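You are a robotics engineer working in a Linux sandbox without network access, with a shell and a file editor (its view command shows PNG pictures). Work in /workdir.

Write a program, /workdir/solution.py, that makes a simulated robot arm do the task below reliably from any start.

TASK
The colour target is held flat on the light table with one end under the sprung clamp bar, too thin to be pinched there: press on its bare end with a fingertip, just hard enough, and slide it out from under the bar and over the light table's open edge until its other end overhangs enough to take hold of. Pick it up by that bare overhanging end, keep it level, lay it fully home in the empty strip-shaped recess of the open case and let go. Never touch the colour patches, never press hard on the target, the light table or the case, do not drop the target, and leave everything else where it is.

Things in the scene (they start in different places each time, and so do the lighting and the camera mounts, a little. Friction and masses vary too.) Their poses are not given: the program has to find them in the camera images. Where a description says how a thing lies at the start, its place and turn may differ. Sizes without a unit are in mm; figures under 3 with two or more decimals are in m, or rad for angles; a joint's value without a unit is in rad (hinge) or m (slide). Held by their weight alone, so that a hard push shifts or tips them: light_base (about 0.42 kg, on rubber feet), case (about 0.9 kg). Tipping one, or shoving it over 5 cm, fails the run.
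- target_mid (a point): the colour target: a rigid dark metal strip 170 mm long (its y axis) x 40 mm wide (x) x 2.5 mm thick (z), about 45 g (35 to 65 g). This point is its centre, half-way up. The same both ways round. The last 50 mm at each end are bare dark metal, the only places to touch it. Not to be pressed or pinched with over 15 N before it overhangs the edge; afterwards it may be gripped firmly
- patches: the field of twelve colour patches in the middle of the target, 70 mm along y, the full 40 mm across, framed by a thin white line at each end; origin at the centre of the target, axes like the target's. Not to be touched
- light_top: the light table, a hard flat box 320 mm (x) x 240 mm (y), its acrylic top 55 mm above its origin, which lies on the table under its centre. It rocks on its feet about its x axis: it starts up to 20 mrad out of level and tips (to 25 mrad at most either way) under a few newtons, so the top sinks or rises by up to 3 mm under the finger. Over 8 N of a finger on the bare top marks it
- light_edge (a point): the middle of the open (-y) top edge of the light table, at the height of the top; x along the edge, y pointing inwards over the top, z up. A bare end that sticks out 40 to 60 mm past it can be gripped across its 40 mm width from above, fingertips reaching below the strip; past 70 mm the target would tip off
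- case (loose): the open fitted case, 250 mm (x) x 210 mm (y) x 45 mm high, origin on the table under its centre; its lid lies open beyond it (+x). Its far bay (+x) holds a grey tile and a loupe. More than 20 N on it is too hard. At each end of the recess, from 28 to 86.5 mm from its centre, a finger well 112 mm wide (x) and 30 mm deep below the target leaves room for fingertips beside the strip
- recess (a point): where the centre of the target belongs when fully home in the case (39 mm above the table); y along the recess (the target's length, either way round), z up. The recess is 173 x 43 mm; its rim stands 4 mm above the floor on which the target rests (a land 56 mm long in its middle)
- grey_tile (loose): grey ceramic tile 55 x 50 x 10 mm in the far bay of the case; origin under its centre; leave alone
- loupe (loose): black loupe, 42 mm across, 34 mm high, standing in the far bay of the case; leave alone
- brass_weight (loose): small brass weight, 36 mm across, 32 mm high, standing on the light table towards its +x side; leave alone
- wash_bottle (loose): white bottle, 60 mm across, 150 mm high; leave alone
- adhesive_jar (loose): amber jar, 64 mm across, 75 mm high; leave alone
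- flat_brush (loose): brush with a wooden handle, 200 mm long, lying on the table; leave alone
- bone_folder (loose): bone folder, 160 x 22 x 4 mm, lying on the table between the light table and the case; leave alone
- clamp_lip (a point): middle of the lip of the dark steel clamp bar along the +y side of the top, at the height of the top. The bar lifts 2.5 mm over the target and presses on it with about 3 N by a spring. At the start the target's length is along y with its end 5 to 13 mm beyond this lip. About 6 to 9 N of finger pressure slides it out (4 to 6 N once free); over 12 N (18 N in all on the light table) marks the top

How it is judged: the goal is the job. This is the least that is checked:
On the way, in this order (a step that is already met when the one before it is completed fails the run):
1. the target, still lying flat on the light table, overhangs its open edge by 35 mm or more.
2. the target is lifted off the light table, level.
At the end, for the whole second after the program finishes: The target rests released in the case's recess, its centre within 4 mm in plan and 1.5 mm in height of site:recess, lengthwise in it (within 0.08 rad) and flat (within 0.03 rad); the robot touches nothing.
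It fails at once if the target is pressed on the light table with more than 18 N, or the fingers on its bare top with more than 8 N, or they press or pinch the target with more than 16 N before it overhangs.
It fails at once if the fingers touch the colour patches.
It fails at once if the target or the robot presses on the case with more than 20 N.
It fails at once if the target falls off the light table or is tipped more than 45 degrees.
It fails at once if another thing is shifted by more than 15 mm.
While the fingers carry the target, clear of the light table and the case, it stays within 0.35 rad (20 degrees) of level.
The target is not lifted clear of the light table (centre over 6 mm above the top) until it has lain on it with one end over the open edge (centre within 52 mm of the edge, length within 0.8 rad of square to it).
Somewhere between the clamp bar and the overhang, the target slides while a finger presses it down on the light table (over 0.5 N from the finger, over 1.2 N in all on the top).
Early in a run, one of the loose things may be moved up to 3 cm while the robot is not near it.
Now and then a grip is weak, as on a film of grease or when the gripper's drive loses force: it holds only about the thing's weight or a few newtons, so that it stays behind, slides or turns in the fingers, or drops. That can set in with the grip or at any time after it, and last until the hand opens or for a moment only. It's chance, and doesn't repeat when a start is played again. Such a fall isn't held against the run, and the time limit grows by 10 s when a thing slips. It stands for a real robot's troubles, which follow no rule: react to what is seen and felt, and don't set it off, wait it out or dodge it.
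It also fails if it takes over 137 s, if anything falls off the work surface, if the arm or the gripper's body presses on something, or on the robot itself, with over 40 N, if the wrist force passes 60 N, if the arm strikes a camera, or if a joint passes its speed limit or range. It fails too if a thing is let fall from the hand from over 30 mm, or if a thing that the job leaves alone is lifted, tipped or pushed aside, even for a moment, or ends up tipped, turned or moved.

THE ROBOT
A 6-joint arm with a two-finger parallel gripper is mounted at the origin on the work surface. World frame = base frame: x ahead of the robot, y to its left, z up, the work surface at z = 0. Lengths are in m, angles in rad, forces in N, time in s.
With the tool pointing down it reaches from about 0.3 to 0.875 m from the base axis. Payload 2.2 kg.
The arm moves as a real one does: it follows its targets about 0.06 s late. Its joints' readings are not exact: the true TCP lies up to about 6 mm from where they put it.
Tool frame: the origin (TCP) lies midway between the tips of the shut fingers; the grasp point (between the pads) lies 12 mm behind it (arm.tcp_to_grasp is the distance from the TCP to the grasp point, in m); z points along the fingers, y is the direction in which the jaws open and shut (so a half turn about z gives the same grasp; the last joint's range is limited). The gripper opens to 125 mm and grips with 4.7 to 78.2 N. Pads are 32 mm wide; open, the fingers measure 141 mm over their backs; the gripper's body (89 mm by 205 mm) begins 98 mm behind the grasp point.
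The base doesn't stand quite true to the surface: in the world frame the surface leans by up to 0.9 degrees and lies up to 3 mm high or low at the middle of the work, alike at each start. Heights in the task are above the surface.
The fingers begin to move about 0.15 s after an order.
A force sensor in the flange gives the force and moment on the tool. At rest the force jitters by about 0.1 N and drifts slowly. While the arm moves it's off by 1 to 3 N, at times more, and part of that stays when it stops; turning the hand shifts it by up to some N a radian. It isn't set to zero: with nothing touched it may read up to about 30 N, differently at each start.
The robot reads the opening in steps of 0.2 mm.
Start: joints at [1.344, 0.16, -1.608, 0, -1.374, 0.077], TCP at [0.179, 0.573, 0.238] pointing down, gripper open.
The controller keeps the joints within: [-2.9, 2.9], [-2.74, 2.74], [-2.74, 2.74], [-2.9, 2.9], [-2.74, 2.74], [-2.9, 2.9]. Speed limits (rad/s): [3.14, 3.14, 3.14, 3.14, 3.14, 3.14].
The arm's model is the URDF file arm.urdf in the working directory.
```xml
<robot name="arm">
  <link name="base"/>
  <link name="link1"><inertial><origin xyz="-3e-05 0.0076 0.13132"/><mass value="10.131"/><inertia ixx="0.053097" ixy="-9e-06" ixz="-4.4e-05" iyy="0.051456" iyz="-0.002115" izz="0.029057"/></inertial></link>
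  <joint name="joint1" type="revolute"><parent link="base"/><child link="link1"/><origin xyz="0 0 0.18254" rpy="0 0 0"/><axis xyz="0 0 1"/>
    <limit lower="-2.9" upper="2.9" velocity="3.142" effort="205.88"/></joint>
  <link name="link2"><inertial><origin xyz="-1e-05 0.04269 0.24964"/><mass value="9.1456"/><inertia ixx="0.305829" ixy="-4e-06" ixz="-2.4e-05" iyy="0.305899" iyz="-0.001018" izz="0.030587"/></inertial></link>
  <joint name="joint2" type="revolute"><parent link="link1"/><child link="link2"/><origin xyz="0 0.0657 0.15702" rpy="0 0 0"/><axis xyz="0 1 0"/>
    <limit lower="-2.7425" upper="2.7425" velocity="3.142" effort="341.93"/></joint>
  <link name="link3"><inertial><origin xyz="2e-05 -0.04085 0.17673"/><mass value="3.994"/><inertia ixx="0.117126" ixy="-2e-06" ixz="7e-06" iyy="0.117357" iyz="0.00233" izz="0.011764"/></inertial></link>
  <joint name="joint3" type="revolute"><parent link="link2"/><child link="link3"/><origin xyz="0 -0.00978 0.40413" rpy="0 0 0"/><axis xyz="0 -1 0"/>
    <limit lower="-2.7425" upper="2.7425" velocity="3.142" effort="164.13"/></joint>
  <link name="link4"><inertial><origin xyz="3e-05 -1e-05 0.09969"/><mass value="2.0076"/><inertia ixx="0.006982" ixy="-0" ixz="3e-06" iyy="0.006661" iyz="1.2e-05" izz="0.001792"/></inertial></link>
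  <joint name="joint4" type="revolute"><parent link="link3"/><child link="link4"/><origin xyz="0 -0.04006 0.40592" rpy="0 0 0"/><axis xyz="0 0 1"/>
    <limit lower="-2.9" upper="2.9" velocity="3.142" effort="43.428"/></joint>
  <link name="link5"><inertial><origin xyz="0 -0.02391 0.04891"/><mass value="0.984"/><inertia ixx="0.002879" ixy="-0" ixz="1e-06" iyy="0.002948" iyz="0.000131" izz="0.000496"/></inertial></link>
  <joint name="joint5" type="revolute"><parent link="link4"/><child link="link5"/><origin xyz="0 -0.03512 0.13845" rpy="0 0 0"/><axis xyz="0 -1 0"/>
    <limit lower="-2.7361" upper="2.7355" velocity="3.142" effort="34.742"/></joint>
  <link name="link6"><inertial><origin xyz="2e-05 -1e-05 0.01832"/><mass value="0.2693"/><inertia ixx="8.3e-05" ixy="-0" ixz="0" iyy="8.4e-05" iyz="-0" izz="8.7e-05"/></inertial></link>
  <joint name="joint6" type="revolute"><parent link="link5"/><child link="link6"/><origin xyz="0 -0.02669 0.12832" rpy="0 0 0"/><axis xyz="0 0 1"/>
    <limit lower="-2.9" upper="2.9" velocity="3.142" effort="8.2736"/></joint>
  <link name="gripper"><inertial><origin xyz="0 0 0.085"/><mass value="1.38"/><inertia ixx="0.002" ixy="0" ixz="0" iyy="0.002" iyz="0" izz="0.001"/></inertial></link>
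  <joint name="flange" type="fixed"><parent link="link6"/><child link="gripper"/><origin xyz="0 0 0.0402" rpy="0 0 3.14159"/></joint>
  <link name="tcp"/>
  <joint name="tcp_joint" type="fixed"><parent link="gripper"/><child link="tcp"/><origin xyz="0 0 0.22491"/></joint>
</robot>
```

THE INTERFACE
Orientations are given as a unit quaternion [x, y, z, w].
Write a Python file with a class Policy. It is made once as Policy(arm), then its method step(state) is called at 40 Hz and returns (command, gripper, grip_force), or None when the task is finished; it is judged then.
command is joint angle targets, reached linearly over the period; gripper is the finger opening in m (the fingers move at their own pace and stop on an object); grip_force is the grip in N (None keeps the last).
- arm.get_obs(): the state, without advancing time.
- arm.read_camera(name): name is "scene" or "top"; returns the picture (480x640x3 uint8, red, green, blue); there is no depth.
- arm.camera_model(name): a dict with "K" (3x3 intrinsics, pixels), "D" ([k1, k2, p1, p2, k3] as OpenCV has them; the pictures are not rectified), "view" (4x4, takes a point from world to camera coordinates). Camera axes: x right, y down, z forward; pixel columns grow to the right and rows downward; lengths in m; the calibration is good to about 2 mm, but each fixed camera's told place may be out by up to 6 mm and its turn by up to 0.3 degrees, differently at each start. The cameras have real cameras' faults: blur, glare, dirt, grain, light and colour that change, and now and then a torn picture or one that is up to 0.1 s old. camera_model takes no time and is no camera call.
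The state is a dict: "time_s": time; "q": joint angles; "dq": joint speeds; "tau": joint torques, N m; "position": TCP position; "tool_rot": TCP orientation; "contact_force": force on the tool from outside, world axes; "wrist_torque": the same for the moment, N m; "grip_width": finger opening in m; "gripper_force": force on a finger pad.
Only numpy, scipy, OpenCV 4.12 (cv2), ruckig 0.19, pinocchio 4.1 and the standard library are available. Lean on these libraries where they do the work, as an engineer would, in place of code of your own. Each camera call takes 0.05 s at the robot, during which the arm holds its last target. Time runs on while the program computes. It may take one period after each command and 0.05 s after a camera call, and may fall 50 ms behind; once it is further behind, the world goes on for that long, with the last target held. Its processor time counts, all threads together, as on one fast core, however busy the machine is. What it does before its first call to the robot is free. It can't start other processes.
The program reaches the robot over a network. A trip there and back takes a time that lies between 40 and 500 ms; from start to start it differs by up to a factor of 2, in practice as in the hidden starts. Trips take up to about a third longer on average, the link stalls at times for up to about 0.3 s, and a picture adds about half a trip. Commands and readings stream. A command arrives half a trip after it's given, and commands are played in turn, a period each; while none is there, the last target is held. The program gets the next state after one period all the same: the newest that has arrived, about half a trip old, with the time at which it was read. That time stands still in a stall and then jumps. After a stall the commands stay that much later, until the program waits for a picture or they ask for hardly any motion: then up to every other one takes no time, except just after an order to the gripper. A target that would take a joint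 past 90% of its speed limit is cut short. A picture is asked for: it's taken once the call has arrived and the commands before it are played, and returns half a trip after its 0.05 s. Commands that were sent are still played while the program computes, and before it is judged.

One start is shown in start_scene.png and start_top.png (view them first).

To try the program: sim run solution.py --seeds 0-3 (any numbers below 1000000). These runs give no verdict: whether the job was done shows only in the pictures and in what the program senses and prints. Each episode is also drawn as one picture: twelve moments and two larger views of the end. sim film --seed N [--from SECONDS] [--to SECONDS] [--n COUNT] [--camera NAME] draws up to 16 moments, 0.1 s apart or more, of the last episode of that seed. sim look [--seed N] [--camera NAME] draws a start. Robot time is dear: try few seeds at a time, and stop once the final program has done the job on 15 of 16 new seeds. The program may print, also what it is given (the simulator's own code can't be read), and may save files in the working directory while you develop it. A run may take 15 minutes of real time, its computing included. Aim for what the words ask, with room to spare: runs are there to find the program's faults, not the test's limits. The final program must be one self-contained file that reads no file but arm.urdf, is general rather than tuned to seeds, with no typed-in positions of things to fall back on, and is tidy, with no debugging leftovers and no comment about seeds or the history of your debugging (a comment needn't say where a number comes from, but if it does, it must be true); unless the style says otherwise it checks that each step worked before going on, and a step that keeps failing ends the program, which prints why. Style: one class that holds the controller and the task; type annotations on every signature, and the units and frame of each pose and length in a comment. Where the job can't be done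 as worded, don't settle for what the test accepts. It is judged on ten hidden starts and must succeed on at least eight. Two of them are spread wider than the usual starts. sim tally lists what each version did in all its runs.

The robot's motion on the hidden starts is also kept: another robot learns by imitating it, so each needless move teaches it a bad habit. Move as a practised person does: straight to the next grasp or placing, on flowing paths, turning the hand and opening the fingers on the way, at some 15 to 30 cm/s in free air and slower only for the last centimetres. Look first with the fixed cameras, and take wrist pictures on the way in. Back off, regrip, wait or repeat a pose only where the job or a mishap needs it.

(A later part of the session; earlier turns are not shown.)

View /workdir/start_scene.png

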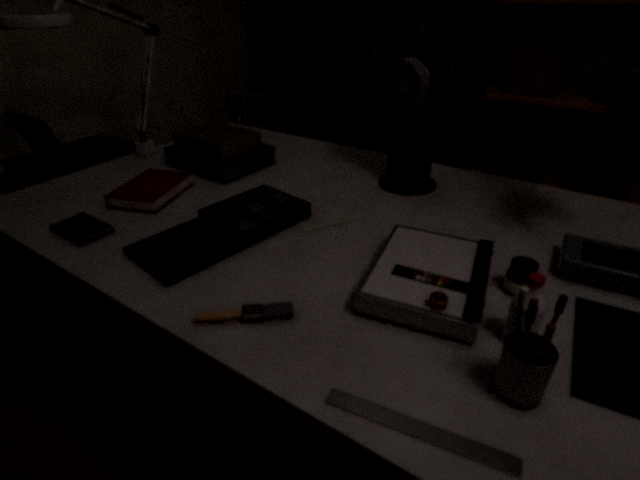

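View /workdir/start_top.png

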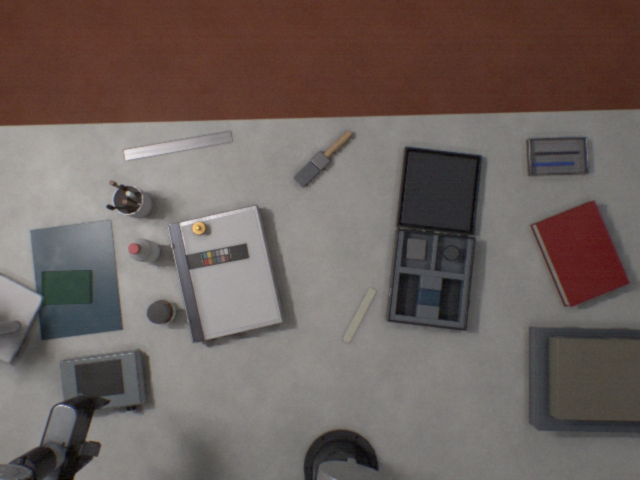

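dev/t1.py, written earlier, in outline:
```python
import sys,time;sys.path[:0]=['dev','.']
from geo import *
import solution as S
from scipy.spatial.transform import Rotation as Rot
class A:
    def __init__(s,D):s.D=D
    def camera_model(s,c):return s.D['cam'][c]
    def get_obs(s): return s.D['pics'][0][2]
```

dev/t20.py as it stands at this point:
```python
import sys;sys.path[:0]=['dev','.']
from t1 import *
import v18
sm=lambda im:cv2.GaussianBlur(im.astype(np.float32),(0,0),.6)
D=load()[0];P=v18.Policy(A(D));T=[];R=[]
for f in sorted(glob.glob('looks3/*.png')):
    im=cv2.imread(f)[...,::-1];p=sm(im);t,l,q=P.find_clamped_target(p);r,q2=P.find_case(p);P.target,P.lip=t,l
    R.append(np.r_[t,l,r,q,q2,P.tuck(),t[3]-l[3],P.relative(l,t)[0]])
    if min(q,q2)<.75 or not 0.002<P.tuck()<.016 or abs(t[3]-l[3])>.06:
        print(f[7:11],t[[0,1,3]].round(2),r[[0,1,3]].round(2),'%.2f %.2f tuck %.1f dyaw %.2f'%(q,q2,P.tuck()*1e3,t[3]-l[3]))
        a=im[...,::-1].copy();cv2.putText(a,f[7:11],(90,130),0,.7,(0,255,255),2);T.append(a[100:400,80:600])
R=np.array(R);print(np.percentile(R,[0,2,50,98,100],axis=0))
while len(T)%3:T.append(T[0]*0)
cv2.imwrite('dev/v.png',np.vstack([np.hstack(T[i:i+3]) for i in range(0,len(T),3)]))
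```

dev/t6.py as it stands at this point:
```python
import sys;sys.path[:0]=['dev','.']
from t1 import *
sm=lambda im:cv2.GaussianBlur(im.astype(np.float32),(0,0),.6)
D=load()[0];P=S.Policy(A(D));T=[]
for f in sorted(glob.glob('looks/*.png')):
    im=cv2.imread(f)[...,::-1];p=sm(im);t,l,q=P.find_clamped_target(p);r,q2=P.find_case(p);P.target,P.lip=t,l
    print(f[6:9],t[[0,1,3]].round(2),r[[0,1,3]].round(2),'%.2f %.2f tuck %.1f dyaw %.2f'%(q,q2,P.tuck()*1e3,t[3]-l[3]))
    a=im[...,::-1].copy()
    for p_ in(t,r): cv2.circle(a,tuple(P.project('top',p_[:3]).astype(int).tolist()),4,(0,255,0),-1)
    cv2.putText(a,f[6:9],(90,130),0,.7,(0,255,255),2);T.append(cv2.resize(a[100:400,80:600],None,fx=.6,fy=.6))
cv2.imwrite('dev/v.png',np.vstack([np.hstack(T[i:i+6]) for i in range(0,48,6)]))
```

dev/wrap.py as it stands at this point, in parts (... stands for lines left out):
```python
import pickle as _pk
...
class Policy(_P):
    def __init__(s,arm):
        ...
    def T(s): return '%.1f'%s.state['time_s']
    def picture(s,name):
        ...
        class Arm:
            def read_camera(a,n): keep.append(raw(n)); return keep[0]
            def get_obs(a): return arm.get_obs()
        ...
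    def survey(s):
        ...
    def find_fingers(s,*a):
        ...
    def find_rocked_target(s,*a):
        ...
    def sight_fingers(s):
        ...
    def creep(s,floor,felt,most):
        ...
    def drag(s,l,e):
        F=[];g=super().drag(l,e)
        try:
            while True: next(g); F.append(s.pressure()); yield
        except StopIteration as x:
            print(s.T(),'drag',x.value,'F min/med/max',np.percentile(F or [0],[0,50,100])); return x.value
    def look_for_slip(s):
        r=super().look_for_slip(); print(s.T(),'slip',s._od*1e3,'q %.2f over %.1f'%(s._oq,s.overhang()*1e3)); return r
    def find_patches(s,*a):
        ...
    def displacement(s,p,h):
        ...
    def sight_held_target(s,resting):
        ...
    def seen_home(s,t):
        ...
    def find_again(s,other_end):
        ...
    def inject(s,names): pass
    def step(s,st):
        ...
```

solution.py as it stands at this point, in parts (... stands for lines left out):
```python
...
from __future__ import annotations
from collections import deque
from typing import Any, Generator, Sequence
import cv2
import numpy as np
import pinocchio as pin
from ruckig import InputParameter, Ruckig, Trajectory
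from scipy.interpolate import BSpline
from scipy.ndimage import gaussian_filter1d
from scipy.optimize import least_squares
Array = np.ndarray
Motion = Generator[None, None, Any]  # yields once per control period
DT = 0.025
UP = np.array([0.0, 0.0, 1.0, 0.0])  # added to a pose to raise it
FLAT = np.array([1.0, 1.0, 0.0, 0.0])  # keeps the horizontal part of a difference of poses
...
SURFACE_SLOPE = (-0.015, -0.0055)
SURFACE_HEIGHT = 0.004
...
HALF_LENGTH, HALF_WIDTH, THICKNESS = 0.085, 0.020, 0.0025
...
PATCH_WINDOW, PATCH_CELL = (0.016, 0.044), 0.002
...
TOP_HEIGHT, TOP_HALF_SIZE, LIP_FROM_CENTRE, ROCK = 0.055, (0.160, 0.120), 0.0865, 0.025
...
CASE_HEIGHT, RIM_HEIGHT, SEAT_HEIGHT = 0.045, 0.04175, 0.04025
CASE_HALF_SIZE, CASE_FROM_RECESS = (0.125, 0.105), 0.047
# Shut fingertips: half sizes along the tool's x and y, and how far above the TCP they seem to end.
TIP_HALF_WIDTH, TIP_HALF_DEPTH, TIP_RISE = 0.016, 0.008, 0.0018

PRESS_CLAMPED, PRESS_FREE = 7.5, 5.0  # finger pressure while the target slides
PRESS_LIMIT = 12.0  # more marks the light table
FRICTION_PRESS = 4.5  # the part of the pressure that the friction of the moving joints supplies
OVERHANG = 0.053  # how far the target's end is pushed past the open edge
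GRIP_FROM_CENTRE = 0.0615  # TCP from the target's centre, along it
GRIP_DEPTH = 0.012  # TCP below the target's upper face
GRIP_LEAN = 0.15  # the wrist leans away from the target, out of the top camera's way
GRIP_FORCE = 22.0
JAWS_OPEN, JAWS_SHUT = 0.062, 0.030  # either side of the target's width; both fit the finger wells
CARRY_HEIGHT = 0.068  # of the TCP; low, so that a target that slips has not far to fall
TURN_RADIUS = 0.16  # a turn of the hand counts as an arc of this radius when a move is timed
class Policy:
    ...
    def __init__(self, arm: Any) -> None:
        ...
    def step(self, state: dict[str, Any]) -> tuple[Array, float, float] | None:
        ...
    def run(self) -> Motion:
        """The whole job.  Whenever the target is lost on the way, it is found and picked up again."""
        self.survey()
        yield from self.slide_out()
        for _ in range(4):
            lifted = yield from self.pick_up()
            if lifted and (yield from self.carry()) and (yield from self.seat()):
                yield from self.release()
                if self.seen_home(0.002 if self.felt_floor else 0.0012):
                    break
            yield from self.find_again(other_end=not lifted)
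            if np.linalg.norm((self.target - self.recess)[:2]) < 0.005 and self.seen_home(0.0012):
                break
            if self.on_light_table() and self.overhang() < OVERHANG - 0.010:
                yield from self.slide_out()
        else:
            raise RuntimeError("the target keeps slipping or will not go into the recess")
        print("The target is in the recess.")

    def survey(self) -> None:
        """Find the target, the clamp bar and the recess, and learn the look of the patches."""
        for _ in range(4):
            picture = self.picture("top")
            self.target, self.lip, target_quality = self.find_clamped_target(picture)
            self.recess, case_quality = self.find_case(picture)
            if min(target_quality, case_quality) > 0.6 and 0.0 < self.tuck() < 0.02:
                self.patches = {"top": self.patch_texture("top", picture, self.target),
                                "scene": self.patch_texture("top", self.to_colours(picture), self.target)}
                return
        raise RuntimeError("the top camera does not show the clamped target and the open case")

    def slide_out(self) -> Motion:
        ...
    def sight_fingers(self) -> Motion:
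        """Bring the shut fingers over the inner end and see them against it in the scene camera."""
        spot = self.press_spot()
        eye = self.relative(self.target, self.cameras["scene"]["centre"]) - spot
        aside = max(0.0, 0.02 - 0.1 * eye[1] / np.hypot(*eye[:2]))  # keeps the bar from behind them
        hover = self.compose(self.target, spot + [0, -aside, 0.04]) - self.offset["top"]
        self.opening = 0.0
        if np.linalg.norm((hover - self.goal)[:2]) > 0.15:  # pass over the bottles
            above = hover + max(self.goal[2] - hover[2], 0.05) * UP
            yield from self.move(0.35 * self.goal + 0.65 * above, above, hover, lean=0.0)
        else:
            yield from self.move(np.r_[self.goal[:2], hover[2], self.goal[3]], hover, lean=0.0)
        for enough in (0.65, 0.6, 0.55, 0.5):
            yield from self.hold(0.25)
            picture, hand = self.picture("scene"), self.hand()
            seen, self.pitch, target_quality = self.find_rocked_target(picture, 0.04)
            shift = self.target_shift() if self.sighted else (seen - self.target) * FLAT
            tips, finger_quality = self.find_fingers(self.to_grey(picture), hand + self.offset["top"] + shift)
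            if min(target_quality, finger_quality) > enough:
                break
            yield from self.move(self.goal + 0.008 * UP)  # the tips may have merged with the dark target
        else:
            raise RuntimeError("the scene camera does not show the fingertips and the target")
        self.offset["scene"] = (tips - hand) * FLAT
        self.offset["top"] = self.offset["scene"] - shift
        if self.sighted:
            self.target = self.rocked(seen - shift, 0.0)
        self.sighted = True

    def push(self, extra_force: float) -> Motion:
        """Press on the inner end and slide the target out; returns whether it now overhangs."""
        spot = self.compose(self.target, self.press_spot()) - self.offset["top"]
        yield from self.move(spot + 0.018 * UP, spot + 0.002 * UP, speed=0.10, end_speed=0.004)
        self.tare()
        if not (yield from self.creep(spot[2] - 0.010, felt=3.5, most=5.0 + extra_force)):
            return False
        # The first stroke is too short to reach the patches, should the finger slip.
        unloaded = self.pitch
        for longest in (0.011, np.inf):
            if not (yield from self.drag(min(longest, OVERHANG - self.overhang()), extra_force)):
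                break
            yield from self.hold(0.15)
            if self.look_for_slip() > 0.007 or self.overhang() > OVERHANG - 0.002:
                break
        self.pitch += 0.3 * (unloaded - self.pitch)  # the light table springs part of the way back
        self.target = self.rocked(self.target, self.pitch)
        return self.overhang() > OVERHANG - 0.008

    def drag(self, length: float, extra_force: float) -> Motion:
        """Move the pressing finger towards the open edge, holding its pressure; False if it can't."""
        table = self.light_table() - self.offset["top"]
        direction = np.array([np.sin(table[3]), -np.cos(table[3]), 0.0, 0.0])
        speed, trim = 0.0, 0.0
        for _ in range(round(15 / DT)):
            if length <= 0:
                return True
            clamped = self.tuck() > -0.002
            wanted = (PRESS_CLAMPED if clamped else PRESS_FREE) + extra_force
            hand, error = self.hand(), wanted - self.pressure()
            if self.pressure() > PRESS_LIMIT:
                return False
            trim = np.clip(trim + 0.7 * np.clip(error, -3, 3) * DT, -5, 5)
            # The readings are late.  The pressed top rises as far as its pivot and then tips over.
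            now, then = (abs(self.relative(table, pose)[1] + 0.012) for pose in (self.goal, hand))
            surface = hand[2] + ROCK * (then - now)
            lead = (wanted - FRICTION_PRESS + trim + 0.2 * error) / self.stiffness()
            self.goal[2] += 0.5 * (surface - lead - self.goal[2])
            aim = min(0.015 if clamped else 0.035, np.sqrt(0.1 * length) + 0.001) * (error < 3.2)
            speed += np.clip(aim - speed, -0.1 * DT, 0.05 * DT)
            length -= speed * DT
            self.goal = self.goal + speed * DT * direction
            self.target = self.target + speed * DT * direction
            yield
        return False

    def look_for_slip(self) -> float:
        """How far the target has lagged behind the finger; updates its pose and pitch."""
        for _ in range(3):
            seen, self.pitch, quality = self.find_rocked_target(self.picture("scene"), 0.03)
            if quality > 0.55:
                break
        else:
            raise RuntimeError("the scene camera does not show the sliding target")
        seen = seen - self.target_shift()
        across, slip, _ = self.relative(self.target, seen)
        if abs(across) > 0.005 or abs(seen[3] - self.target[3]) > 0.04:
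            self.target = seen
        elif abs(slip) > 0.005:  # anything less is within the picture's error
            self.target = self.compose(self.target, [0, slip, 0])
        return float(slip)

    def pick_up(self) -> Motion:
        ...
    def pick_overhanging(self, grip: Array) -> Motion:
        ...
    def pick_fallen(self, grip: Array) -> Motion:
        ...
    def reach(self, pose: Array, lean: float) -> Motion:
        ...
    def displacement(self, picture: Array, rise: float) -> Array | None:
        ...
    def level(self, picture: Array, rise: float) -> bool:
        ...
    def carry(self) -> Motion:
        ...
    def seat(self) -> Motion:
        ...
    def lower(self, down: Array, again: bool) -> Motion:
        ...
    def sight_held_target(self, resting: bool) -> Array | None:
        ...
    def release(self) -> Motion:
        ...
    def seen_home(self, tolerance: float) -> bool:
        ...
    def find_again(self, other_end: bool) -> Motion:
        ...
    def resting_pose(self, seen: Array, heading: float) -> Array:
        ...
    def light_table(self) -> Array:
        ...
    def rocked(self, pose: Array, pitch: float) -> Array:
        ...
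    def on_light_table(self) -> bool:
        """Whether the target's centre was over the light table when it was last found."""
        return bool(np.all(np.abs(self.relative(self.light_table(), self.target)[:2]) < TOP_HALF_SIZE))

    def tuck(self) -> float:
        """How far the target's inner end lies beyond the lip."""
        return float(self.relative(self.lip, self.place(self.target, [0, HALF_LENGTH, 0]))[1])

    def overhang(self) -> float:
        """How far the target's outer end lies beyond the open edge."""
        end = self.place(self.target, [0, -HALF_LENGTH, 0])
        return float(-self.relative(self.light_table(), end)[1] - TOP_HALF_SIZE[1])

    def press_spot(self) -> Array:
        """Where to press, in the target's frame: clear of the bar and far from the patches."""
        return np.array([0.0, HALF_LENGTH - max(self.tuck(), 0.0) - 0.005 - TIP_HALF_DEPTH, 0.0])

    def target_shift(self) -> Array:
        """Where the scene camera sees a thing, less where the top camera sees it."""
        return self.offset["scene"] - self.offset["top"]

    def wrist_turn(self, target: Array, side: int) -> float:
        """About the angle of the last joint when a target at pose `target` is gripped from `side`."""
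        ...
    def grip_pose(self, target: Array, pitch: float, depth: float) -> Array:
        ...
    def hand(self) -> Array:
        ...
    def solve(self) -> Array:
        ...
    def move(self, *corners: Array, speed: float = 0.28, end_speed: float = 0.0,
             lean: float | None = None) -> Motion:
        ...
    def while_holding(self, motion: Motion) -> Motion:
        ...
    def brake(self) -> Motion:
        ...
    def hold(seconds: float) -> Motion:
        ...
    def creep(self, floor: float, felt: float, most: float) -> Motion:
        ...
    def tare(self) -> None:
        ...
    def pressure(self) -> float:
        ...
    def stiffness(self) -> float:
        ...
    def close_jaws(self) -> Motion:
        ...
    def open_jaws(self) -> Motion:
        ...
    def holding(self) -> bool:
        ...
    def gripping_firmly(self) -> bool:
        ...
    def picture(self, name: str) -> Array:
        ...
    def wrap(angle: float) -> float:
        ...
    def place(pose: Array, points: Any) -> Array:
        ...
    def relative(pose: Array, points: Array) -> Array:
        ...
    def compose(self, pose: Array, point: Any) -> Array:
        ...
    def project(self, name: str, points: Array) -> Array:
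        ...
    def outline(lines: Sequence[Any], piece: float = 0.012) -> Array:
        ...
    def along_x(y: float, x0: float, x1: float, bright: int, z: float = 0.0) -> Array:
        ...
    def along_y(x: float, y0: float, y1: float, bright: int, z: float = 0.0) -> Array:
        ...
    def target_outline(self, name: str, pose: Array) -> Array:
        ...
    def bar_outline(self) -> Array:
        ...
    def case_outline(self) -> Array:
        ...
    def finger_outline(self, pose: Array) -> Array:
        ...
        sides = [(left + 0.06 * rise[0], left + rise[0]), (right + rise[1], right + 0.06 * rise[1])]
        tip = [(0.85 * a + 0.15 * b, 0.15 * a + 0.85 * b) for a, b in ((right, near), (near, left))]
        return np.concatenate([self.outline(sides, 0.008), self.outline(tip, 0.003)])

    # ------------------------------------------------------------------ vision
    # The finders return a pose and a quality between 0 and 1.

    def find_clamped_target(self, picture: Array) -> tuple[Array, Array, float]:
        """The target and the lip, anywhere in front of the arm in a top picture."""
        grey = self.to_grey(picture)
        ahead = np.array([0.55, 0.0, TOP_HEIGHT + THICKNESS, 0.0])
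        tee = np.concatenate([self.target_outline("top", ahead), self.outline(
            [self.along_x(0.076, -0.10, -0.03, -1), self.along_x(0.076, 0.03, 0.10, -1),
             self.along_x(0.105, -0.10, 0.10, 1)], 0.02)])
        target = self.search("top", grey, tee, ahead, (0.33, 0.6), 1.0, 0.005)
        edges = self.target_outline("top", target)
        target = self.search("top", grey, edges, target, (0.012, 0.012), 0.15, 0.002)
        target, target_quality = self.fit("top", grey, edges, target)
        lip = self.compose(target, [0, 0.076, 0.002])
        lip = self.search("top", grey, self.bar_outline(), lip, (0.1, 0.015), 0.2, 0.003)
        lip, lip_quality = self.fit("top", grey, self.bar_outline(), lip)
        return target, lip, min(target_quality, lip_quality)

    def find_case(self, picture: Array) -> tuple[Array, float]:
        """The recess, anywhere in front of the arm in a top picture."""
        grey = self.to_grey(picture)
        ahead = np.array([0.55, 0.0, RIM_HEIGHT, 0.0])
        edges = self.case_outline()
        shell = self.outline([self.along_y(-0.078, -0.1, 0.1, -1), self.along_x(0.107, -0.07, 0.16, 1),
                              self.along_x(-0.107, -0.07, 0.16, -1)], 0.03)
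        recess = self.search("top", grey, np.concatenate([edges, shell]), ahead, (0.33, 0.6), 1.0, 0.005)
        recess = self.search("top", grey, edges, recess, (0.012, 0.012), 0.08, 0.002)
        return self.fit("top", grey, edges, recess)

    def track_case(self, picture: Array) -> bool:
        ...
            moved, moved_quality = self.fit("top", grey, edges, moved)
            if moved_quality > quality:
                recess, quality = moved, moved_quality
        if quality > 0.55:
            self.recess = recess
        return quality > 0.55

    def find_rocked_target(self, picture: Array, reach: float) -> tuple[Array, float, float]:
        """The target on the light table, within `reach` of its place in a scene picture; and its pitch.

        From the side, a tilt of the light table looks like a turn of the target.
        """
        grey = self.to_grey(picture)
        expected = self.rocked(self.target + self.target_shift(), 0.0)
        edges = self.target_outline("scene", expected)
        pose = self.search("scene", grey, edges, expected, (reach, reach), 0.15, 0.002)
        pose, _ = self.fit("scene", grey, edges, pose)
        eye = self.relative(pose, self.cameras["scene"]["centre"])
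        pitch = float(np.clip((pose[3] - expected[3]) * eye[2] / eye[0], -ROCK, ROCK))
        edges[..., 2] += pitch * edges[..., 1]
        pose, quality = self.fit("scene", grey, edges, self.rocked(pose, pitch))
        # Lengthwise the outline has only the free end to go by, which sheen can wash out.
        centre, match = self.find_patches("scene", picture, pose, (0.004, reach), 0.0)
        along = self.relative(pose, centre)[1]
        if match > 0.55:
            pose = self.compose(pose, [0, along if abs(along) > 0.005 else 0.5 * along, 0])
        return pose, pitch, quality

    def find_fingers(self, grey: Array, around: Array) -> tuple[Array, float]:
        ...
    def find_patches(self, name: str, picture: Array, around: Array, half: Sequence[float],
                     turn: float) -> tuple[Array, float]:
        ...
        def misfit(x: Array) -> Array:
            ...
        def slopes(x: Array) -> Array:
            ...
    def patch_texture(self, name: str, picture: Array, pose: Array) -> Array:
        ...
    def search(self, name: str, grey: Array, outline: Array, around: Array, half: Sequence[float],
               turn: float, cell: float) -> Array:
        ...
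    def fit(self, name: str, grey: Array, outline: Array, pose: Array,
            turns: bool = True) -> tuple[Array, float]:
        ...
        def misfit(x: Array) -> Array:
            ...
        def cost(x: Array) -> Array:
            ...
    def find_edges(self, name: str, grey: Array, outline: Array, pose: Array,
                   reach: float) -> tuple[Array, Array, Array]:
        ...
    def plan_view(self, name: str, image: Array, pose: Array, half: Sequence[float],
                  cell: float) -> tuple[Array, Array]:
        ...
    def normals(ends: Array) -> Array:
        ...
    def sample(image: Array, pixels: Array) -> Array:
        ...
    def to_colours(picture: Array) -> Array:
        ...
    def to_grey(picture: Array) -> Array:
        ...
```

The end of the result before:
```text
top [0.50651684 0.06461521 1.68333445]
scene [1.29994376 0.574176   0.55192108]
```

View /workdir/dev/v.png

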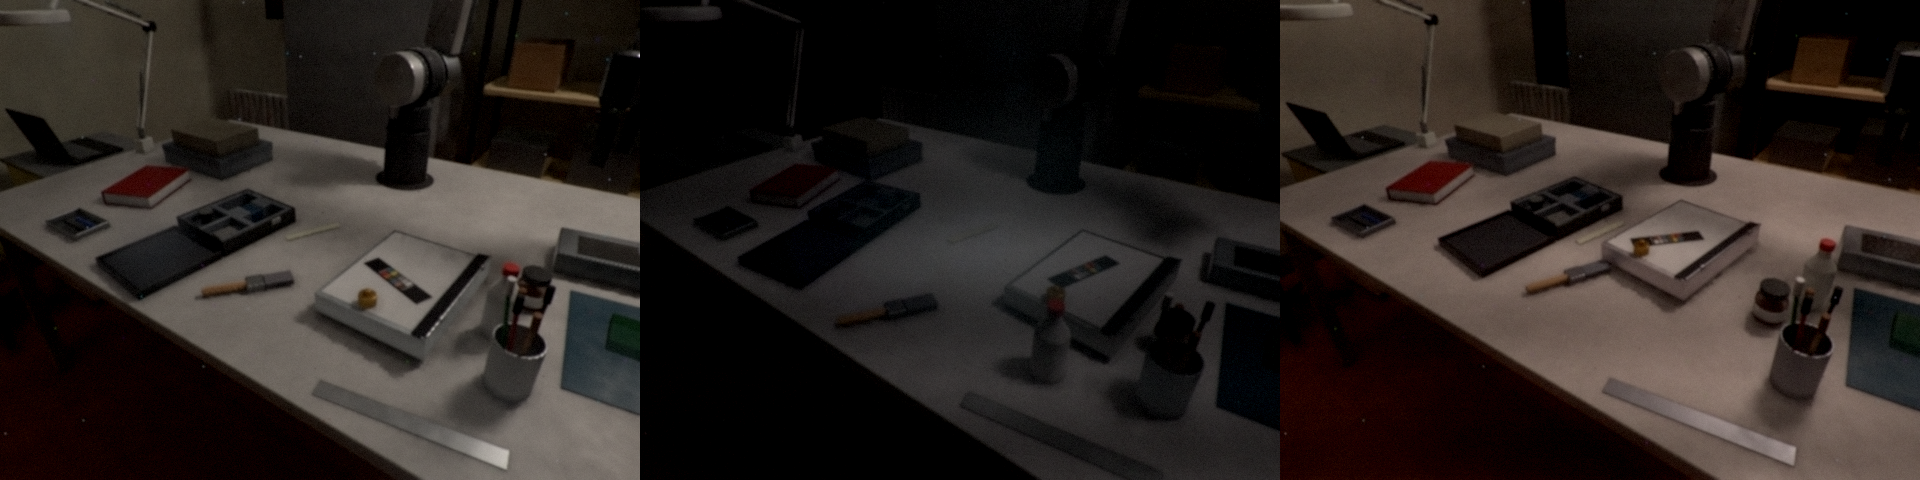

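```bash
cd /workdir && cat dev/rep.py; cat > dev/e1.py <<'E'
import sys;sys.path[:0]=['dev']
from rep import rep
s=open('solution.py').read()
a=s.index('    def find_clamped_target(');b=s.index('    def find_case(')
rep(s[a:b],'''    def find_lip(self, picture: Array) -> tuple[Array, float]:
        """The lip, anywhere in front of the arm in a top picture."""
        grey = self.to_grey(picture)
        ahead = np.array([0.55, 0.0, TOP_HEIGHT + THICKNESS + 0.002, 0.0])
        edges = self.bar_outline()
        lip = self.search("top", grey, edges, ahead, (0.33, 0.6), 0.8, 0.005)
        lip = self.search("top", grey, edges, lip, (0.03, 0.012), 0.06, 0.002)
        return self.fit("top", grey, edges, lip)

    def find_target(self, picture: Array) -> tuple[Array, float]:
        """The target, clamped or lying any way round on the light table, in a top picture."""
        grey = self.to_grey(picture)
        middle = self.light_table() + THICKNESS * UP
        target = self.search("top", grey, self.target_outline("top", middle), middle, (0.13, 0.08), np.pi, 0.003)
        target[3] = middle[3] + 0.5 * self.wrap(2 * (target[3] - middle[3]))  # -y towards the open edge
        edges = self.target_outline("top", target)
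        target = self.search("top", grey, edges, target, (0.012, 0.018), 0.1, 0.002)
        return self.fit("top", grey, edges, target)

''')
rep('''            self.target, self.lip, target_quality = self.find_clamped_target(picture)
            self.recess, case_quality = self.find_case(picture)
            if min(target_quality, case_quality) > 0.6 and 0.0 < self.tuck() < 0.02:
''','''            self.lip, lip_quality = self.find_lip(picture)
            self.target, target_quality = self.find_target(picture)
            self.recess, case_quality = self.find_case(picture)
            if min(lip_quality, target_quality, case_quality) > enough and self.tuck() < 0.025:
''')
rep('''        for _ in range(4):
            picture = self.picture("top")
            self.lip,''','''        for enough in (0.6, 0.6, 0.55, 0.5):
            picture = self.picture("top")
            self.lip,''')
rep("does not show the clamped target and the open case","does not show the light table, the target and the open case")
E
python dev/e1.py; cat > dev/t21.py <<'E'
import sys;sys.path[:0]=['dev','.']
from t1 import *
import v18
sm=lambda im:cv2.GaussianBlur(im.astype(np.float32),(0,0),.6)
D=load()[0];O=v18.Policy(A(D));P=S.Policy(A(D));T=[];R=[]
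for f in sorted(glob.glob('looks3/*.png')+glob.glob('looks/*.png')):
    im=cv2.imread(f)[...,::-1];p=sm(im);t,l,q=O.find_clamped_target(p)
    t0=time.process_time();P.lip,ql=P.find_lip(p);t1=time.process_time();P.target,qt=P.find_target(p);t2=time.process_time()
    R.append([ql,qt,t1-t0,t2-t1,P.tuck()])
    if np.abs(P.target-t)[:2].max()>.001 or np.abs(P.relative(l,P.lip)/[3,1,1]).max()>.001 or min(ql,qt)<.62:
        print(f,'old q %.2f new %.2f %.2f'%(q,ql,qt),((P.target-t)*1e3).round(1),((P.lip-l)*1e3).round(1),'xy',P.relative(P.light_table(),P.target)[:2].round(3),'skew %.2f tuck %.3f'%(P.target[3]-P.lip[3],P.tuck()))
        T.append(draw(P,'top',im,[(P.target_outline('top',P.target),P.target),(P.bar_outline(),P.lip)],P.light_table(),75,2))
print(len(R),np.percentile(R,[0,2,50,98,100],axis=0))
T=T[:30]
while len(T)%5:T.append(T[0]*0)
cv2.imwrite('dev/v.png',np.vstack([np.hstack(T[i:i+5]) for i in range(0,len(T),5)]))
E
python dev/t21.py
```

```text
s=open('/workdir/solution.py').read()
def rep(a,b):
    global s
    assert s.count(a)==1,(s.count(a),a)
    s=s.replace(a,b); open('/workdir/solution.py','w').write(s)
looks/100.png old q 0.91 new 0.93 1.00 [-0.  -0.   0.  -1.4] [-4.3  0.7  0.   0. ] xy [0.03  0.018] skew -0.04 tuck 0.017
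looks/102.png old q 0.87 new 0.85 1.00 [ 0. -0.  0.  0.] [ 3.3 -0.2  0.   0.9] xy [-0.023  0.017] skew 0.06 tuck 0.016
looks/106.png old q 0.91 new 0.07 0.25 [  82.8 -185.7    0.  1153.1] [ -38.  -232.8    0.     6.6] xy [0.126 0.08 ] skew 1.21 tuck 0.024
looks/107.png old q 0.89 new 0.83 1.00 [-0. -0.  0. -0.] [-6.4  0.   0.   0.8] xy [-0.008  0.013] skew -0.04 tuck 0.011
looks/116.png old q 0.91 new 0.76 0.50 [ 177.9 -253.8    0.  1194.7] [  58.6 -232.2    0.    -3.7] xy [ 0.091 -0.033] skew 1.20 tuck -0.089
looks/125.png old q 0.91 new 0.04 0.70 [ -84.4 -145.4    0.  1593.5] [ -19.9 -241.     0.    -0.4] xy [-0.047  0.104] skew 1.55 tuck 0.019
looks/132.png old q 0.96 new 0.80 0.15 [ 123.  -172.6    0.   992.8] [  24.4 -237.3    0.    -1. ] xy [0.113 0.064] skew 0.97 tuck 0.025
looks/137.png old q 0.78 new 0.78 1.00 [-0. -0.  0. -0.] [3.6 0.2 0.  0.6] xy [0.005 0.014] skew -0.00 tuck 0.013
looks/139.png old q 0.80 new 0.70 1.00 [-0.  0.  0. -0.] [4.6 0.7 0.  1.5] xy [0.038 0.018] skew 0.04 tuck 0.016
looks3/7011.png old q 0.13 new 0.93 1.00 [-0.  -0.   0.   0.4] [-37.    4.4   0.  124.8] xy [ 0.03  -0.011] skew -0.38 tuck -0.018
looks3/8008.png old q 0.74 new 0.78 1.00 [0.1 0.  0.  1.8] [ 5.5  0.8  0.  -0.9] xy [0.013 0.013] skew 0.02 tuck 0.012
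looks3/8009.png old q 0.91 new 0.91 1.00 [ 0.  -0.   0.   0.3] [-3.  -0.2  0.  -0.5] xy [-0.029  0.012] skew 0.05 tuck 0.010
looks3/8012.png old q 0.89 new 0.91 1.00 [ 0.   0.   0.  -0.2] [ 4.   0.4  0.  -0.2] xy [-0.04   0.013] skew 0.06 tuck 0.012
looks3/8014.png old q 0.04 new 0.81 0.20 [-232.5  528.9    0.  1003.4] [-205.1  419.4    0.  -231.1] xy [-0.072  0.089] skew 1.36 tuck 0.020
looks3/8015.png old q 0.76 new 0.74 1.00 [-0.   0.   0.  -0.3] [ 5.4 -0.   0.   2.4] xy [0.015 0.015] skew 0.04 tuck 0.013
looks3/8016.png old q 0.91 new 0.24 0.50 [ 110.  -548.1    0.   -42.3] [  11.3 -507.4    0.  -269.5] xy [ 0.095 -0.018] skew 0.24 tuck -0.022
looks3/8029.png old q 0.25 new 0.98 1.00 [ -74.9  -19.1    0.  1267. ] [-98.4  16.7   0.   -0.8] xy [ 0.044 -0.017] skew 0.95 tuck -0.054
looks3/8041.png old q 0.91 new 0.76 0.75 [  41.1 -574.4    0.   -68.1] [ -17.7 -530.9    0.   -69.6] xy [ 0.084 -0.008] skew 0.01 tuck -0.010
looks3/8045.png old q 0.91 new 0.89 1.00 [-0.  -0.   0.  -0.3] [ 5.3 -1.   0.   0.4] xy [0.029 0.014] skew 0.04 tuck 0.013
looks3/8053.png old q 0.94 new 0.76 0.50 [  67.7 -327.1    0.  1402.7] [ -21.  -234.1    0.    -1.6] xy [ 0.148 -0.063] skew 1.45 tuck -0.139
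looks3/8055.png old q 0.85 new 0.85 1.00 [0. 0. 0. 0.] [4.9 0.7 0.  0.2] xy [-0.051  0.017] skew 0.04 tuck 0.015
looks3/8067.png old q 0.91 new 0.91 1.00 [ 0.   0.   0.  -0.1] [ 5.1 -0.4  0.  -0. ] xy [-0.031  0.018] skew 0.03 tuck 0.016
looks3/8069.png old q 0.83 new 0.89 0.10 [-128.4 -164.9    0.  1121.6] [ -30.5 -238.6    0.    -7.9] xy [-0.098  0.079] skew 1.18 tuck 0.025
looks3/8083.png old q 0.83 new 0.81 1.00 [-0.   0.   0.  -0.2] [ 3.  -0.   0.   0.7] xy [-0.012  0.016] skew 0.04 tuck 0.014
looks3/8085.png old q 0.89 new 0.93 0.45 [  60.  -172.5    0.   788. ] [  11.7 -233.7    0.    -5.4] xy [0.062 0.069] skew 0.83 tuck 0.040
looks3/8099.png old q 0.85 new 0.83 1.00 [-0.   0.   0.   0.2] [-5.4 -1.1  0.  -1.1] xy [-0.038  0.014] skew 0.04 tuck 0.013
looks3/8101.png old q 0.91 new 0.83 0.10 [-145.7 -140.4    0.  1277.7] [ -42.7 -234.8    0.    -3.3] xy [-0.1    0.087] skew 1.31 tuck 0.023
looks3/8112.png old q 0.94 new 0.93 0.25 [  39.9 -325.9    0.  1427.7] [  14.9 -234.9    0.    -4.7] xy [-0.011 -0.078] skew 1.43 tuck -0.152
looks3/8116.png old q 0.89 new 0.91 1.00 [-0.  -0.   0.  -0.5] [-5.4  0.6  0.   0.6] xy [-0.016  0.014] skew -0.04 tuck 0.013
looks3/8121.png old q 0.89 new 0.83 0.50 [ 124.5 -163.6    0.  1030.9] [  31.9 -233.4    0.    -1.7] xy [0.131 0.078] skew 1.00 tuck 0.037
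looks3/8124.png old q 0.89 new 0.89 1.00 [-0. -0.  0.  0.] [-3.5  0.   0.   0.2] xy [-0.034  0.017] skew -0.04 tuck 0.015
looks3/8126.png old q 0.91 new 0.91 1.00 [0.1 0.1 0.  1.2] [-3.2 -0.1  0.  -0.3] xy [-0.047  0.013] skew 0.03 tuck 0.012
looks3/8127.png old q 0.72 new 0.81 1.00 [-0.   0.   0.  -0.1] [-6.6  0.6  0.  -2.8] xy [-0.005  0.014] skew 0.02 tuck 0.013
looks3/8130.png old q 0.85 new 0.83 1.00 [-0.  -0.   0.  -0.4] [ 4.7 -0.4  0.   0.2] xy [0.027 0.016] skew -0.04 tuck 0.015
looks3/8132.png old q 0.85 new 0.87 1.00 [0. 0. 0. 0.] [ 7.4 -0.5  0.   1. ] xy [-0.007  0.012] skew -0.04 tuck 0.010
looks3/8134.png old q 0.89 new 0.91 1.00 [-0.   0.   0.   0.1] [4.4 0.7 0.  0.8] xy [-0.037  0.01 ] skew -0.02 tuck 0.009
looks3/8144.png old q 0.89 new 0.87 0.35 [ 147.2 -293.8    0.  1605.2] [ -21.5 -234.9    0.    -1.2] xy [ 0.128 -0.046] skew 1.59 tuck -0.134
looks3/8163.png old q 0.85 new 0.85 1.00 [-0.  0.  0. -0.] [-6.1 -1.1  0.  -1.7] xy [0.035 0.016] skew -0.03 tuck 0.015
looks3/8169.png old q 0.81 new 0.87 1.00 [ 0.   0.   0.  -0.1] [-3.1  0.5  0.  -0.3] xy [-0.031  0.013] skew 0.03 tuck 0.011
looks3/8180.png old q 0.76 new 0.78 1.00 [-0. -0.  0.  0.] [-5.8  0.1  0.   0.2] xy [0.012 0.012] skew 0.03 tuck 0.011
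looks3/8184.png old q 0.87 new 0.91 0.45 [ 171.3 -193.     0.  1148.9] [   4.5 -236.6    0.     5.1] xy [0.13  0.069] skew 1.14 tuck 0.018
looks3/8186.png old q 0.91 new 0.89 1.00 [ 0.  -0.   0.  -0.3] [-5.4  0.5  0.  -0.1] xy [0.023 0.019] skew -0.02 tuck 0.018
looks3/8197.png old q 0.81 new 0.85 1.00 [ 0.   0.   0.  -0.1] [ 3.6 -0.4  0.  -0.2] xy [-0.018  0.018] skew 0.06 tuck 0.016
looks3/8214.png old q 0.89 new 0.89 1.00 [ 0.  -0.   0.  -0.2] [ 4.5 -0.9  0.   1.1] xy [-0.027  0.017] skew 0.04 tuck 0.016
looks3/8221.png old q 0.87 new 0.91 0.15 [-171.4 -162.     0.   969.5] [ -38.4 -233.     0.    -4.1] xy [-0.107  0.075] skew 1.01 tuck 0.033
looks3/8227.png old q 0.85 new 0.91 1.00 [0.  0.1 0.  0.2] [ 4.9 -0.5  0.   0.4] xy [-0.001  0.017] skew -0.01 tuck 0.015
looks3/8228.png old q 0.76 new 0.76 1.00 [-0.   0.1  0.  -0.9] [ 3.8  0.5  0.  -0.4] xy [0.027 0.016] skew 0.05 tuck 0.014
looks3/8236.png old q 0.65 new 0.76 1.00 [  29.9  -86.1    0.  1546.4] [-39.4   4.8   0.    4.5] xy [ 0.045 -0.058] skew 1.28 tuck -0.120
289 [[ 0.037   0.1     0.0543  0.0282 -0.1519]
 [ 0.7037  0.25    0.056   0.029  -0.0294]
 [ 0.9074  1.      0.0644  0.0327  0.0129]
 [ 0.963   1.      0.0732  0.0372  0.0229]
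 [ 1.      1.      0.0774  0.0395  0.04  ]]
```

```bash
cd /workdir && cat > dev/e1.py <<'E'
import sys;sys.path[:0]=['dev']
from rep import rep
rep('''        lip = self.search("top", grey, edges, ahead, (0.33, 0.6), 0.8, 0.005)
''','''        edge = -LIP_FROM_CENTRE - TOP_HALF_SIZE[1]
        top = self.outline([self.along_x(edge, -0.15, 0.15, 1), self.along_y(0.16, edge, 0.0, -1),
                            self.along_y(-0.16, edge, 0.0, 1)], 0.02)
        lip = self.search("top", grey, np.concatenate([edges, top]), ahead, (0.33, 0.6), 0.8, 0.005)
''')
rep('''        middle = self.light_table() + THICKNESS * UP
        target = self.search("top", grey, self.target_outline("top", middle), middle, (0.13, 0.08), np.pi, 0.003)
''','''        middle = self.compose(self.light_table(), [0, -0.02, THICKNESS])
        edges = self.target_outline("top", middle)
        target = self.search("top", grey, edges, middle, (0.13, 0.075), np.pi, 0.002)
''')
E
python dev/e1.py; sed -i 's|/\[3,1,1\]|/[12,1.5,1]|' dev/t21.py; sleep 420; python dev/t21.py
```

View /workdir/dev/v.png

```text
looks/111.png old q 0.93 new 0.76 0.80 [ 166.2 -496.2    0.    29. ] [ 268.7 -460.8    0.    -6.5] xy [-0.077 -0.007] skew -0.01 tuck -0.009
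looks3/7011.png old q 0.13 new 0.93 1.00 [0.  0.  0.  0.9] [-37.    4.4   0.  124.8] xy [ 0.03  -0.011] skew -0.38 tuck -0.018
looks3/8014.png old q 0.04 new 0.98 1.00 [-144.4  644.6    0.   918.7] [-183.1  657.7    0.  -227.4] xy [ 0.007 -0.026] skew 1.28 tuck -0.087
looks3/8016.png old q 0.91 new 0.28 0.55 [ 110.1 -548.4    0.   -41.9] [ 125.4 -520.2    0.  -272.4] xy [-0.02  -0.018] skew 0.24 tuck -0.022
looks3/8029.png old q 0.25 new 0.98 1.00 [ -74.9  -19.1    0.  1267.2] [-98.3  16.7   0.   -0.7] xy [ 0.044 -0.017] skew 0.95 tuck -0.054
looks3/8152.png old q 0.85 new 0.46 0.50 [ 345.5 -685.4    0.   -97.6] [ 284.4 -565.8    0.   -15.8] xy [ 0.064 -0.104] skew -0.06 tuck -0.106
looks3/8236.png old q 0.65 new 0.80 1.00 [  29.9  -86.1    0.  1547. ] [-39.5   4.8   0.    4.3] xy [ 0.045 -0.057] skew 1.28 tuck -0.120
looks3/8273.png old q 0.89 new 0.69 0.30 [ 230.5 -461.2    0.   384.1] [ 243.8 -420.3    0.   127.9] xy [-0.047 -0.02 ] skew 0.27 tuck -0.024
looks3/8307.png old q 0.54 new 0.89 1.00 [-138.2  455.9    0.   977.8] [-157.8  460.5    0.  -184.1] xy [-0.025 -0.003] skew 1.16 tuck -0.055
looks3/8310.png old q 0.25 new 0.91 1.00 [-30.7 -13.1   0.  453.6] [-0.   0.   0.   0.2] xy [ 0.038 -0.005] skew 0.70 tuck -0.027
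looks3/8336.png old q 0.72 new 0.70 1.00 [-0.   0.   0.  -0.1] [ 2.2 -1.3  0.   1.3] xy [-0.005  0.012] skew 0.02 tuck 0.010
looks3/8460.png old q 0.24 new 0.93 1.00 [-121.6  507.     0.  -798.2] [-149.   560.4    0.   203.8] xy [-0.04  -0.038] skew -0.87 tuck -0.070
looks3/8500.png old q 0.25 new 0.98 1.00 [-33.7  -7.8   0.  477.7] [0. 0. 0. 0.] xy [ 0.052 -0.016] skew 0.50 tuck -0.028
559 [[ 0.2778  0.3     0.1141  0.0479 -0.1197]
 [ 0.7222  1.      0.119   0.0495 -0.0063]
 [ 0.9074  1.      0.133   0.0552  0.0128]
 [ 0.963   1.      0.1485  0.0602  0.0179]
 [ 1.      1.      0.1567  0.0674  0.0207]]
```

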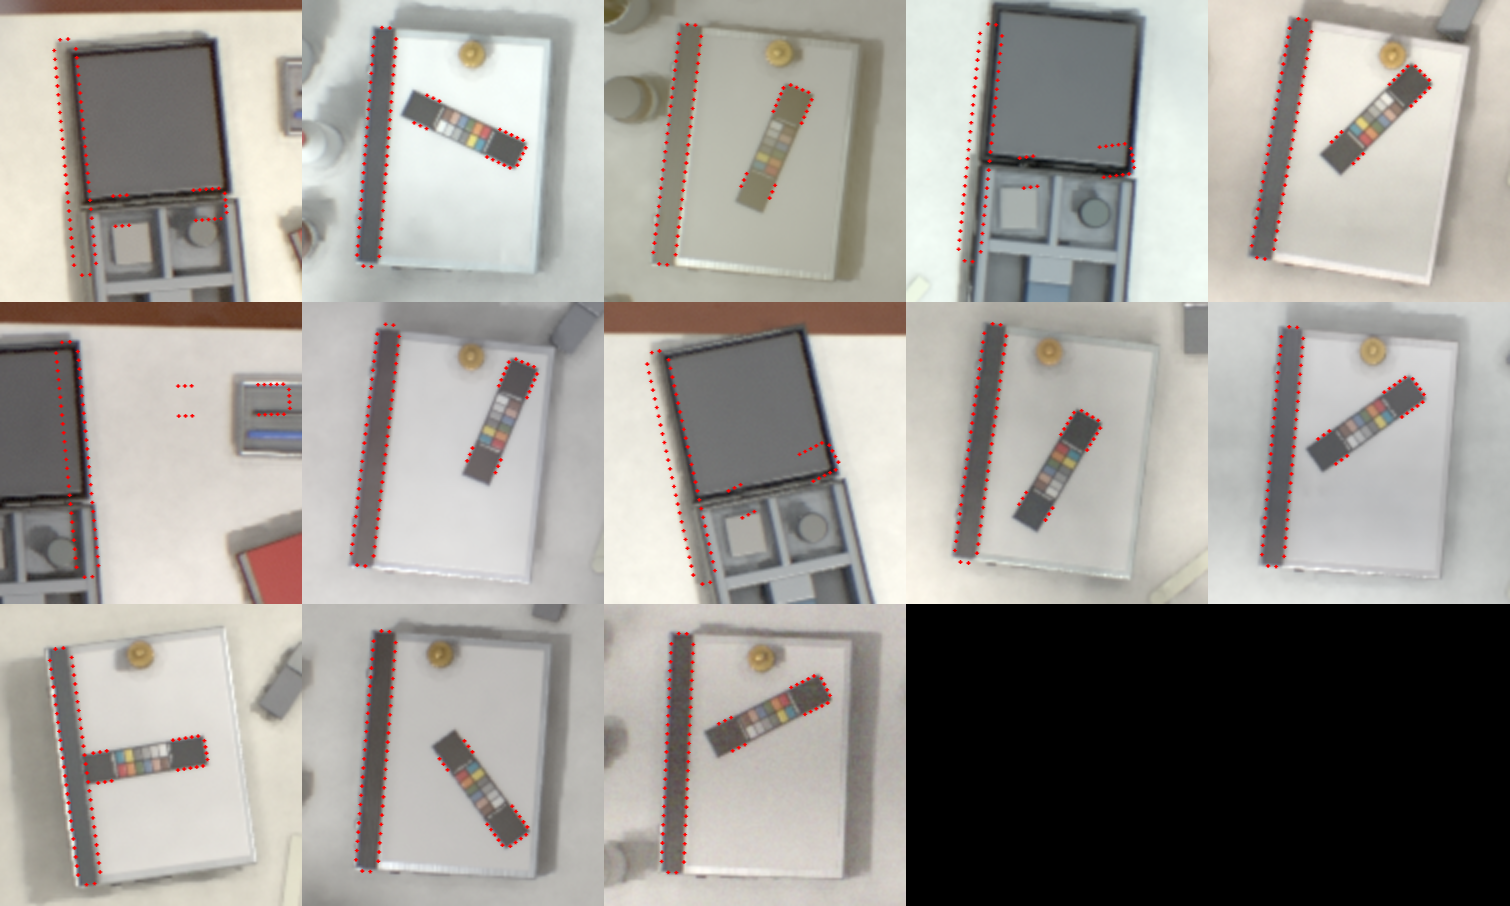

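```bash
cd /workdir && cat > dev/e1.py <<'E'
import sys;sys.path[:0]=['dev']
from rep import rep
rep('''        """The lip, anywhere in front of the arm in a top picture."""
        grey = self.to_grey(picture)
''','''        """The lip, anywhere in front of the arm in a top picture; the case's dark edges are masked."""
        grey = self.to_grey(picture)
        case = self.place(self.recess, [[-0.1, -0.14, 0], [0.48, -0.14, 0], [0.48, 0.14, 0], [-0.1, 0.14, 0]])
        cv2.fillConvexPoly(grey, self.project("top", case).astype(np.int32), float(np.median(grey)))
''')
rep('''            self.lip, lip_quality = self.find_lip(picture)
            self.target, target_quality = self.find_target(picture)
            self.recess, case_quality = self.find_case(picture)
''','''            self.recess, case_quality = self.find_case(picture)
            self.lip, lip_quality = self.find_lip(picture)
            self.target, target_quality = self.find_target(picture)
''')
# sighting
rep('''        spot = self.press_spot()
        eye = self.relative(self.target, self.cameras["scene"]["centre"]) - spot
        aside = max(0.0, 0.02 - 0.1 * eye[1] / np.hypot(*eye[:2]))  # keeps the bar from behind them
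        hover = self.compose(self.target, spot + [0, -aside, 0.04]) - self.offset["top"]
''','''        hover = self.sighting_pose() - self.offset["top"]
''')
rep('''    def target_shift(self)''','''    def sighting_pose(self) -> Array:
        """The hand's pose near the inner end at which the scene camera sees bare top behind the tips."""
        hover = self.compose(self.target, self.press_spot() + [0, 0, 0.04])
        ray = hover - np.r_[self.cameras["scene"]["centre"], 0]
        behind = hover - ray * 0.04 / ray[2]
        aside = np.array([-ray[1], ray[0], 0, 0]) / np.hypot(*ray[:2])  # towards the open edge
        for shift in np.outer(np.arange(0, 0.1, 0.004), aside):
            across, along, _ = np.abs(self.relative(self.target, behind + shift))
            off_target = across > HALF_WIDTH + 0.02 or along > HALF_LENGTH + 0.03
            if off_target and self.relative(self.lip, behind + shift)[1] < -0.03:
                break
        return hover + shift

    def target_shift(self)''')
rep('''    def overhang(self)''','''    def skew(self) -> float:
        """By how much the target is turned from square to the open edge."""
        return self.wrap(self.target[3] - self.lip[3])

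    def overhang(self)''')
rep('''        # The first stroke is too short to reach the patches, should the finger slip.
        unloaded = self.pitch
        for longest in (0.011, np.inf):
            if not (yield from self.drag(min(longest, OVERHANG - self.overhang()), extra_force)):
                break
''','''        unloaded = self.pitch
        strokes = (0.011, np.inf)  # the first is too short to reach the patches, should the finger slip
        if abs(self.skew()) > SQUARE:
            strokes = (np.inf,) if (yield from self.square_up(extra_force)) else ()
        outwards = np.array([np.sin(self.lip[3]), -np.cos(self.lip[3]), 0.0, 0.0])
        for longest in strokes:
            stop = self.target + min(longest, OVERHANG - self.overhang()) * outwards
            if not (yield from self.drag(stop, extra_force)):
                break
''')
s=open('solution.py').read()
a=s.index('    def drag(');b=s.index('        speed, trim = 0.0, 0.0')
rep(s[a:b],'''    def square_up(self, extra_force: float) -> Motion:
        """Turn a target that lies askew under the pressing finger; returns whether it ends up square."""
        table = self.light_table()
        for _ in range(3):
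            x, y, z = self.relative(table, self.target)
            # It is first drawn away from the brass weight's side, if it reaches there.
            x -= max(0.0, x + HALF_LENGTH * abs(np.sin(self.skew())) + HALF_WIDTH - WEIGHT_FROM_CENTRE)
            for stop in (np.r_[self.place(table, [x, y, z]), self.target[3]],
                         self.compose(table, [x, min(y, -0.05), z])):
                if not (yield from self.drag(stop, extra_force)):
                    return False
            yield from self.hold(0.15)
            if self.look_for_slip(turn=0.8) > 0.007:
                return False
            if abs(self.skew()) < SQUARE:
                return True
        return False

    def drag(self, stop: Array, extra_force: float) -> Motion:
        """Slide the target to pose `stop` with the finger, holding its pressure; False if it can't."""
        table = self.light_table() - self.offset["top"]
        finger = self.relative(self.target, self.goal + self.offset["top"])
        length = float(np.linalg.norm((stop - self.target) * [1, 1, 0, HALF_LENGTH]))
        direction = (stop - self.target) * [1, 1, 0, 1] / max(length, 1e-6)
''')
rep('''            self.goal = self.goal + speed * DT * direction
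            self.target = self.target + speed * DT * direction
''','''            moved = self.target + speed * DT * direction
            self.goal = self.goal + self.compose(moved, finger) - self.compose(self.target, finger)
            self.target = moved
''')
rep('''    def look_for_slip(self) -> float:
        """How far the target has lagged behind the finger; updates its pose and pitch."""''','''    def look_for_slip(self, turn: float = 0.15) -> float:
        """How far the target has lagged behind the finger; updates its pitch and, within `turn`, its pose."""''')
rep('''self.find_rocked_target(self.picture("scene"), 0.03)''','''self.find_rocked_target(self.picture("scene"), 0.03 + 0.06 * (turn - 0.15), turn)''')
rep('''picture: Array, reach: float) -> tuple[Array, float, float]:''','''picture: Array, reach: float, turn: float = 0.15) -> tuple[Array, float, float]:''')
rep('''(reach, reach), 0.15, 0.002)
        pose, _ =''','''(reach, reach), turn, 0.002)
        pose, _ =''')
rep('''OVERHANG = 0.053 ''','''SQUARE = 0.1  # a target that lies further from square to the open edge is turned first
WEIGHT_FROM_CENTRE = 0.1  # the brass weight stands further than this along the light table's +x
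OVERHANG = 0.053 ''')
E
python dev/e1.py; sed -i 's|t0=time.process_time();P.lip|P.recess,qc=P.find_case(p);t0=time.process_time();P.lip|; s|R.append(\[ql,qt,|R.append([qc,ql,qt,|; s|min(ql,qt)<.62|min(ql,qt,qc)<.62|' dev/t21.py
sed -i "s/def look_for_slip(s):/def look_for_slip(s,turn=.15):/; s/super().look_for_slip()/super().look_for_slip(turn)/" dev/wrap.py; python dev/t21.py
```

```text
looks3/7011.png old q 0.13 new 0.93 1.00 [0.  0.  0.  0.9] [-37.    4.4   0.  124.8] xy [ 0.03  -0.011] skew -0.38 tuck -0.018
looks3/8014.png old q 0.04 new 0.98 1.00 [-144.4  644.6    0.   918.7] [-183.1  657.7    0.  -227.4] xy [ 0.007 -0.026] skew 1.28 tuck -0.087
looks3/8029.png old q 0.25 new 0.98 1.00 [ -74.9  -19.1    0.  1267.2] [-98.3  16.7   0.   -0.7] xy [ 0.044 -0.017] skew 0.95 tuck -0.054
looks3/8236.png old q 0.65 new 0.80 1.00 [  29.9  -86.1    0.  1547. ] [-39.5   4.8   0.    4.3] xy [ 0.045 -0.057] skew 1.28 tuck -0.120
looks3/8307.png old q 0.54 new 0.89 1.00 [-138.2  455.9    0.   977.8] [-157.8  460.5    0.  -184.1] xy [-0.025 -0.003] skew 1.16 tuck -0.055
looks3/8310.png old q 0.25 new 0.91 1.00 [-30.7 -13.1   0.  453.6] [-0.   0.   0.   0.2] xy [ 0.038 -0.005] skew 0.70 tuck -0.027
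looks3/8336.png old q 0.72 new 0.70 1.00 [-0.   0.   0.  -0.1] [ 2.2 -1.3  0.   1.3] xy [-0.005  0.012] skew 0.02 tuck 0.010
looks3/8460.png old q 0.24 new 0.93 1.00 [-121.6  507.     0.  -798.2] [-149.   560.4    0.   203.8] xy [-0.04  -0.038] skew -0.87 tuck -0.070
looks3/8500.png old q 0.25 new 0.98 1.00 [-33.7  -7.8   0.  477.7] [0. 0. 0. 0.] xy [ 0.052 -0.016] skew 0.50 tuck -0.028
looks3/8578.png old q 0.41 new 0.96 1.00 [-229.9  294.2    0.   967.2] [-241.4  277.3    0.  -144.1] xy [-0.027  0.008] skew 1.13 tuck -0.042
looks3/8597.png old q 0.80 new 0.96 1.00 [ -1.1 -21.    0.    3.6] [-0. -0.  0.  0.] xy [-0.029 -0.025] skew -0.03 tuck -0.026
649 [[ 0.62    0.6667  1.      0.1194  0.0471 -0.1197]
 [ 0.72    0.7222  1.      0.1223  0.0501  0.0071]
 [ 0.9     0.9074  1.      0.1373  0.0556  0.0129]
 [ 1.      0.963   1.      0.1537  0.061   0.018 ]
 [ 1.      1.      1.      0.1658  0.0631  0.0207]]
```

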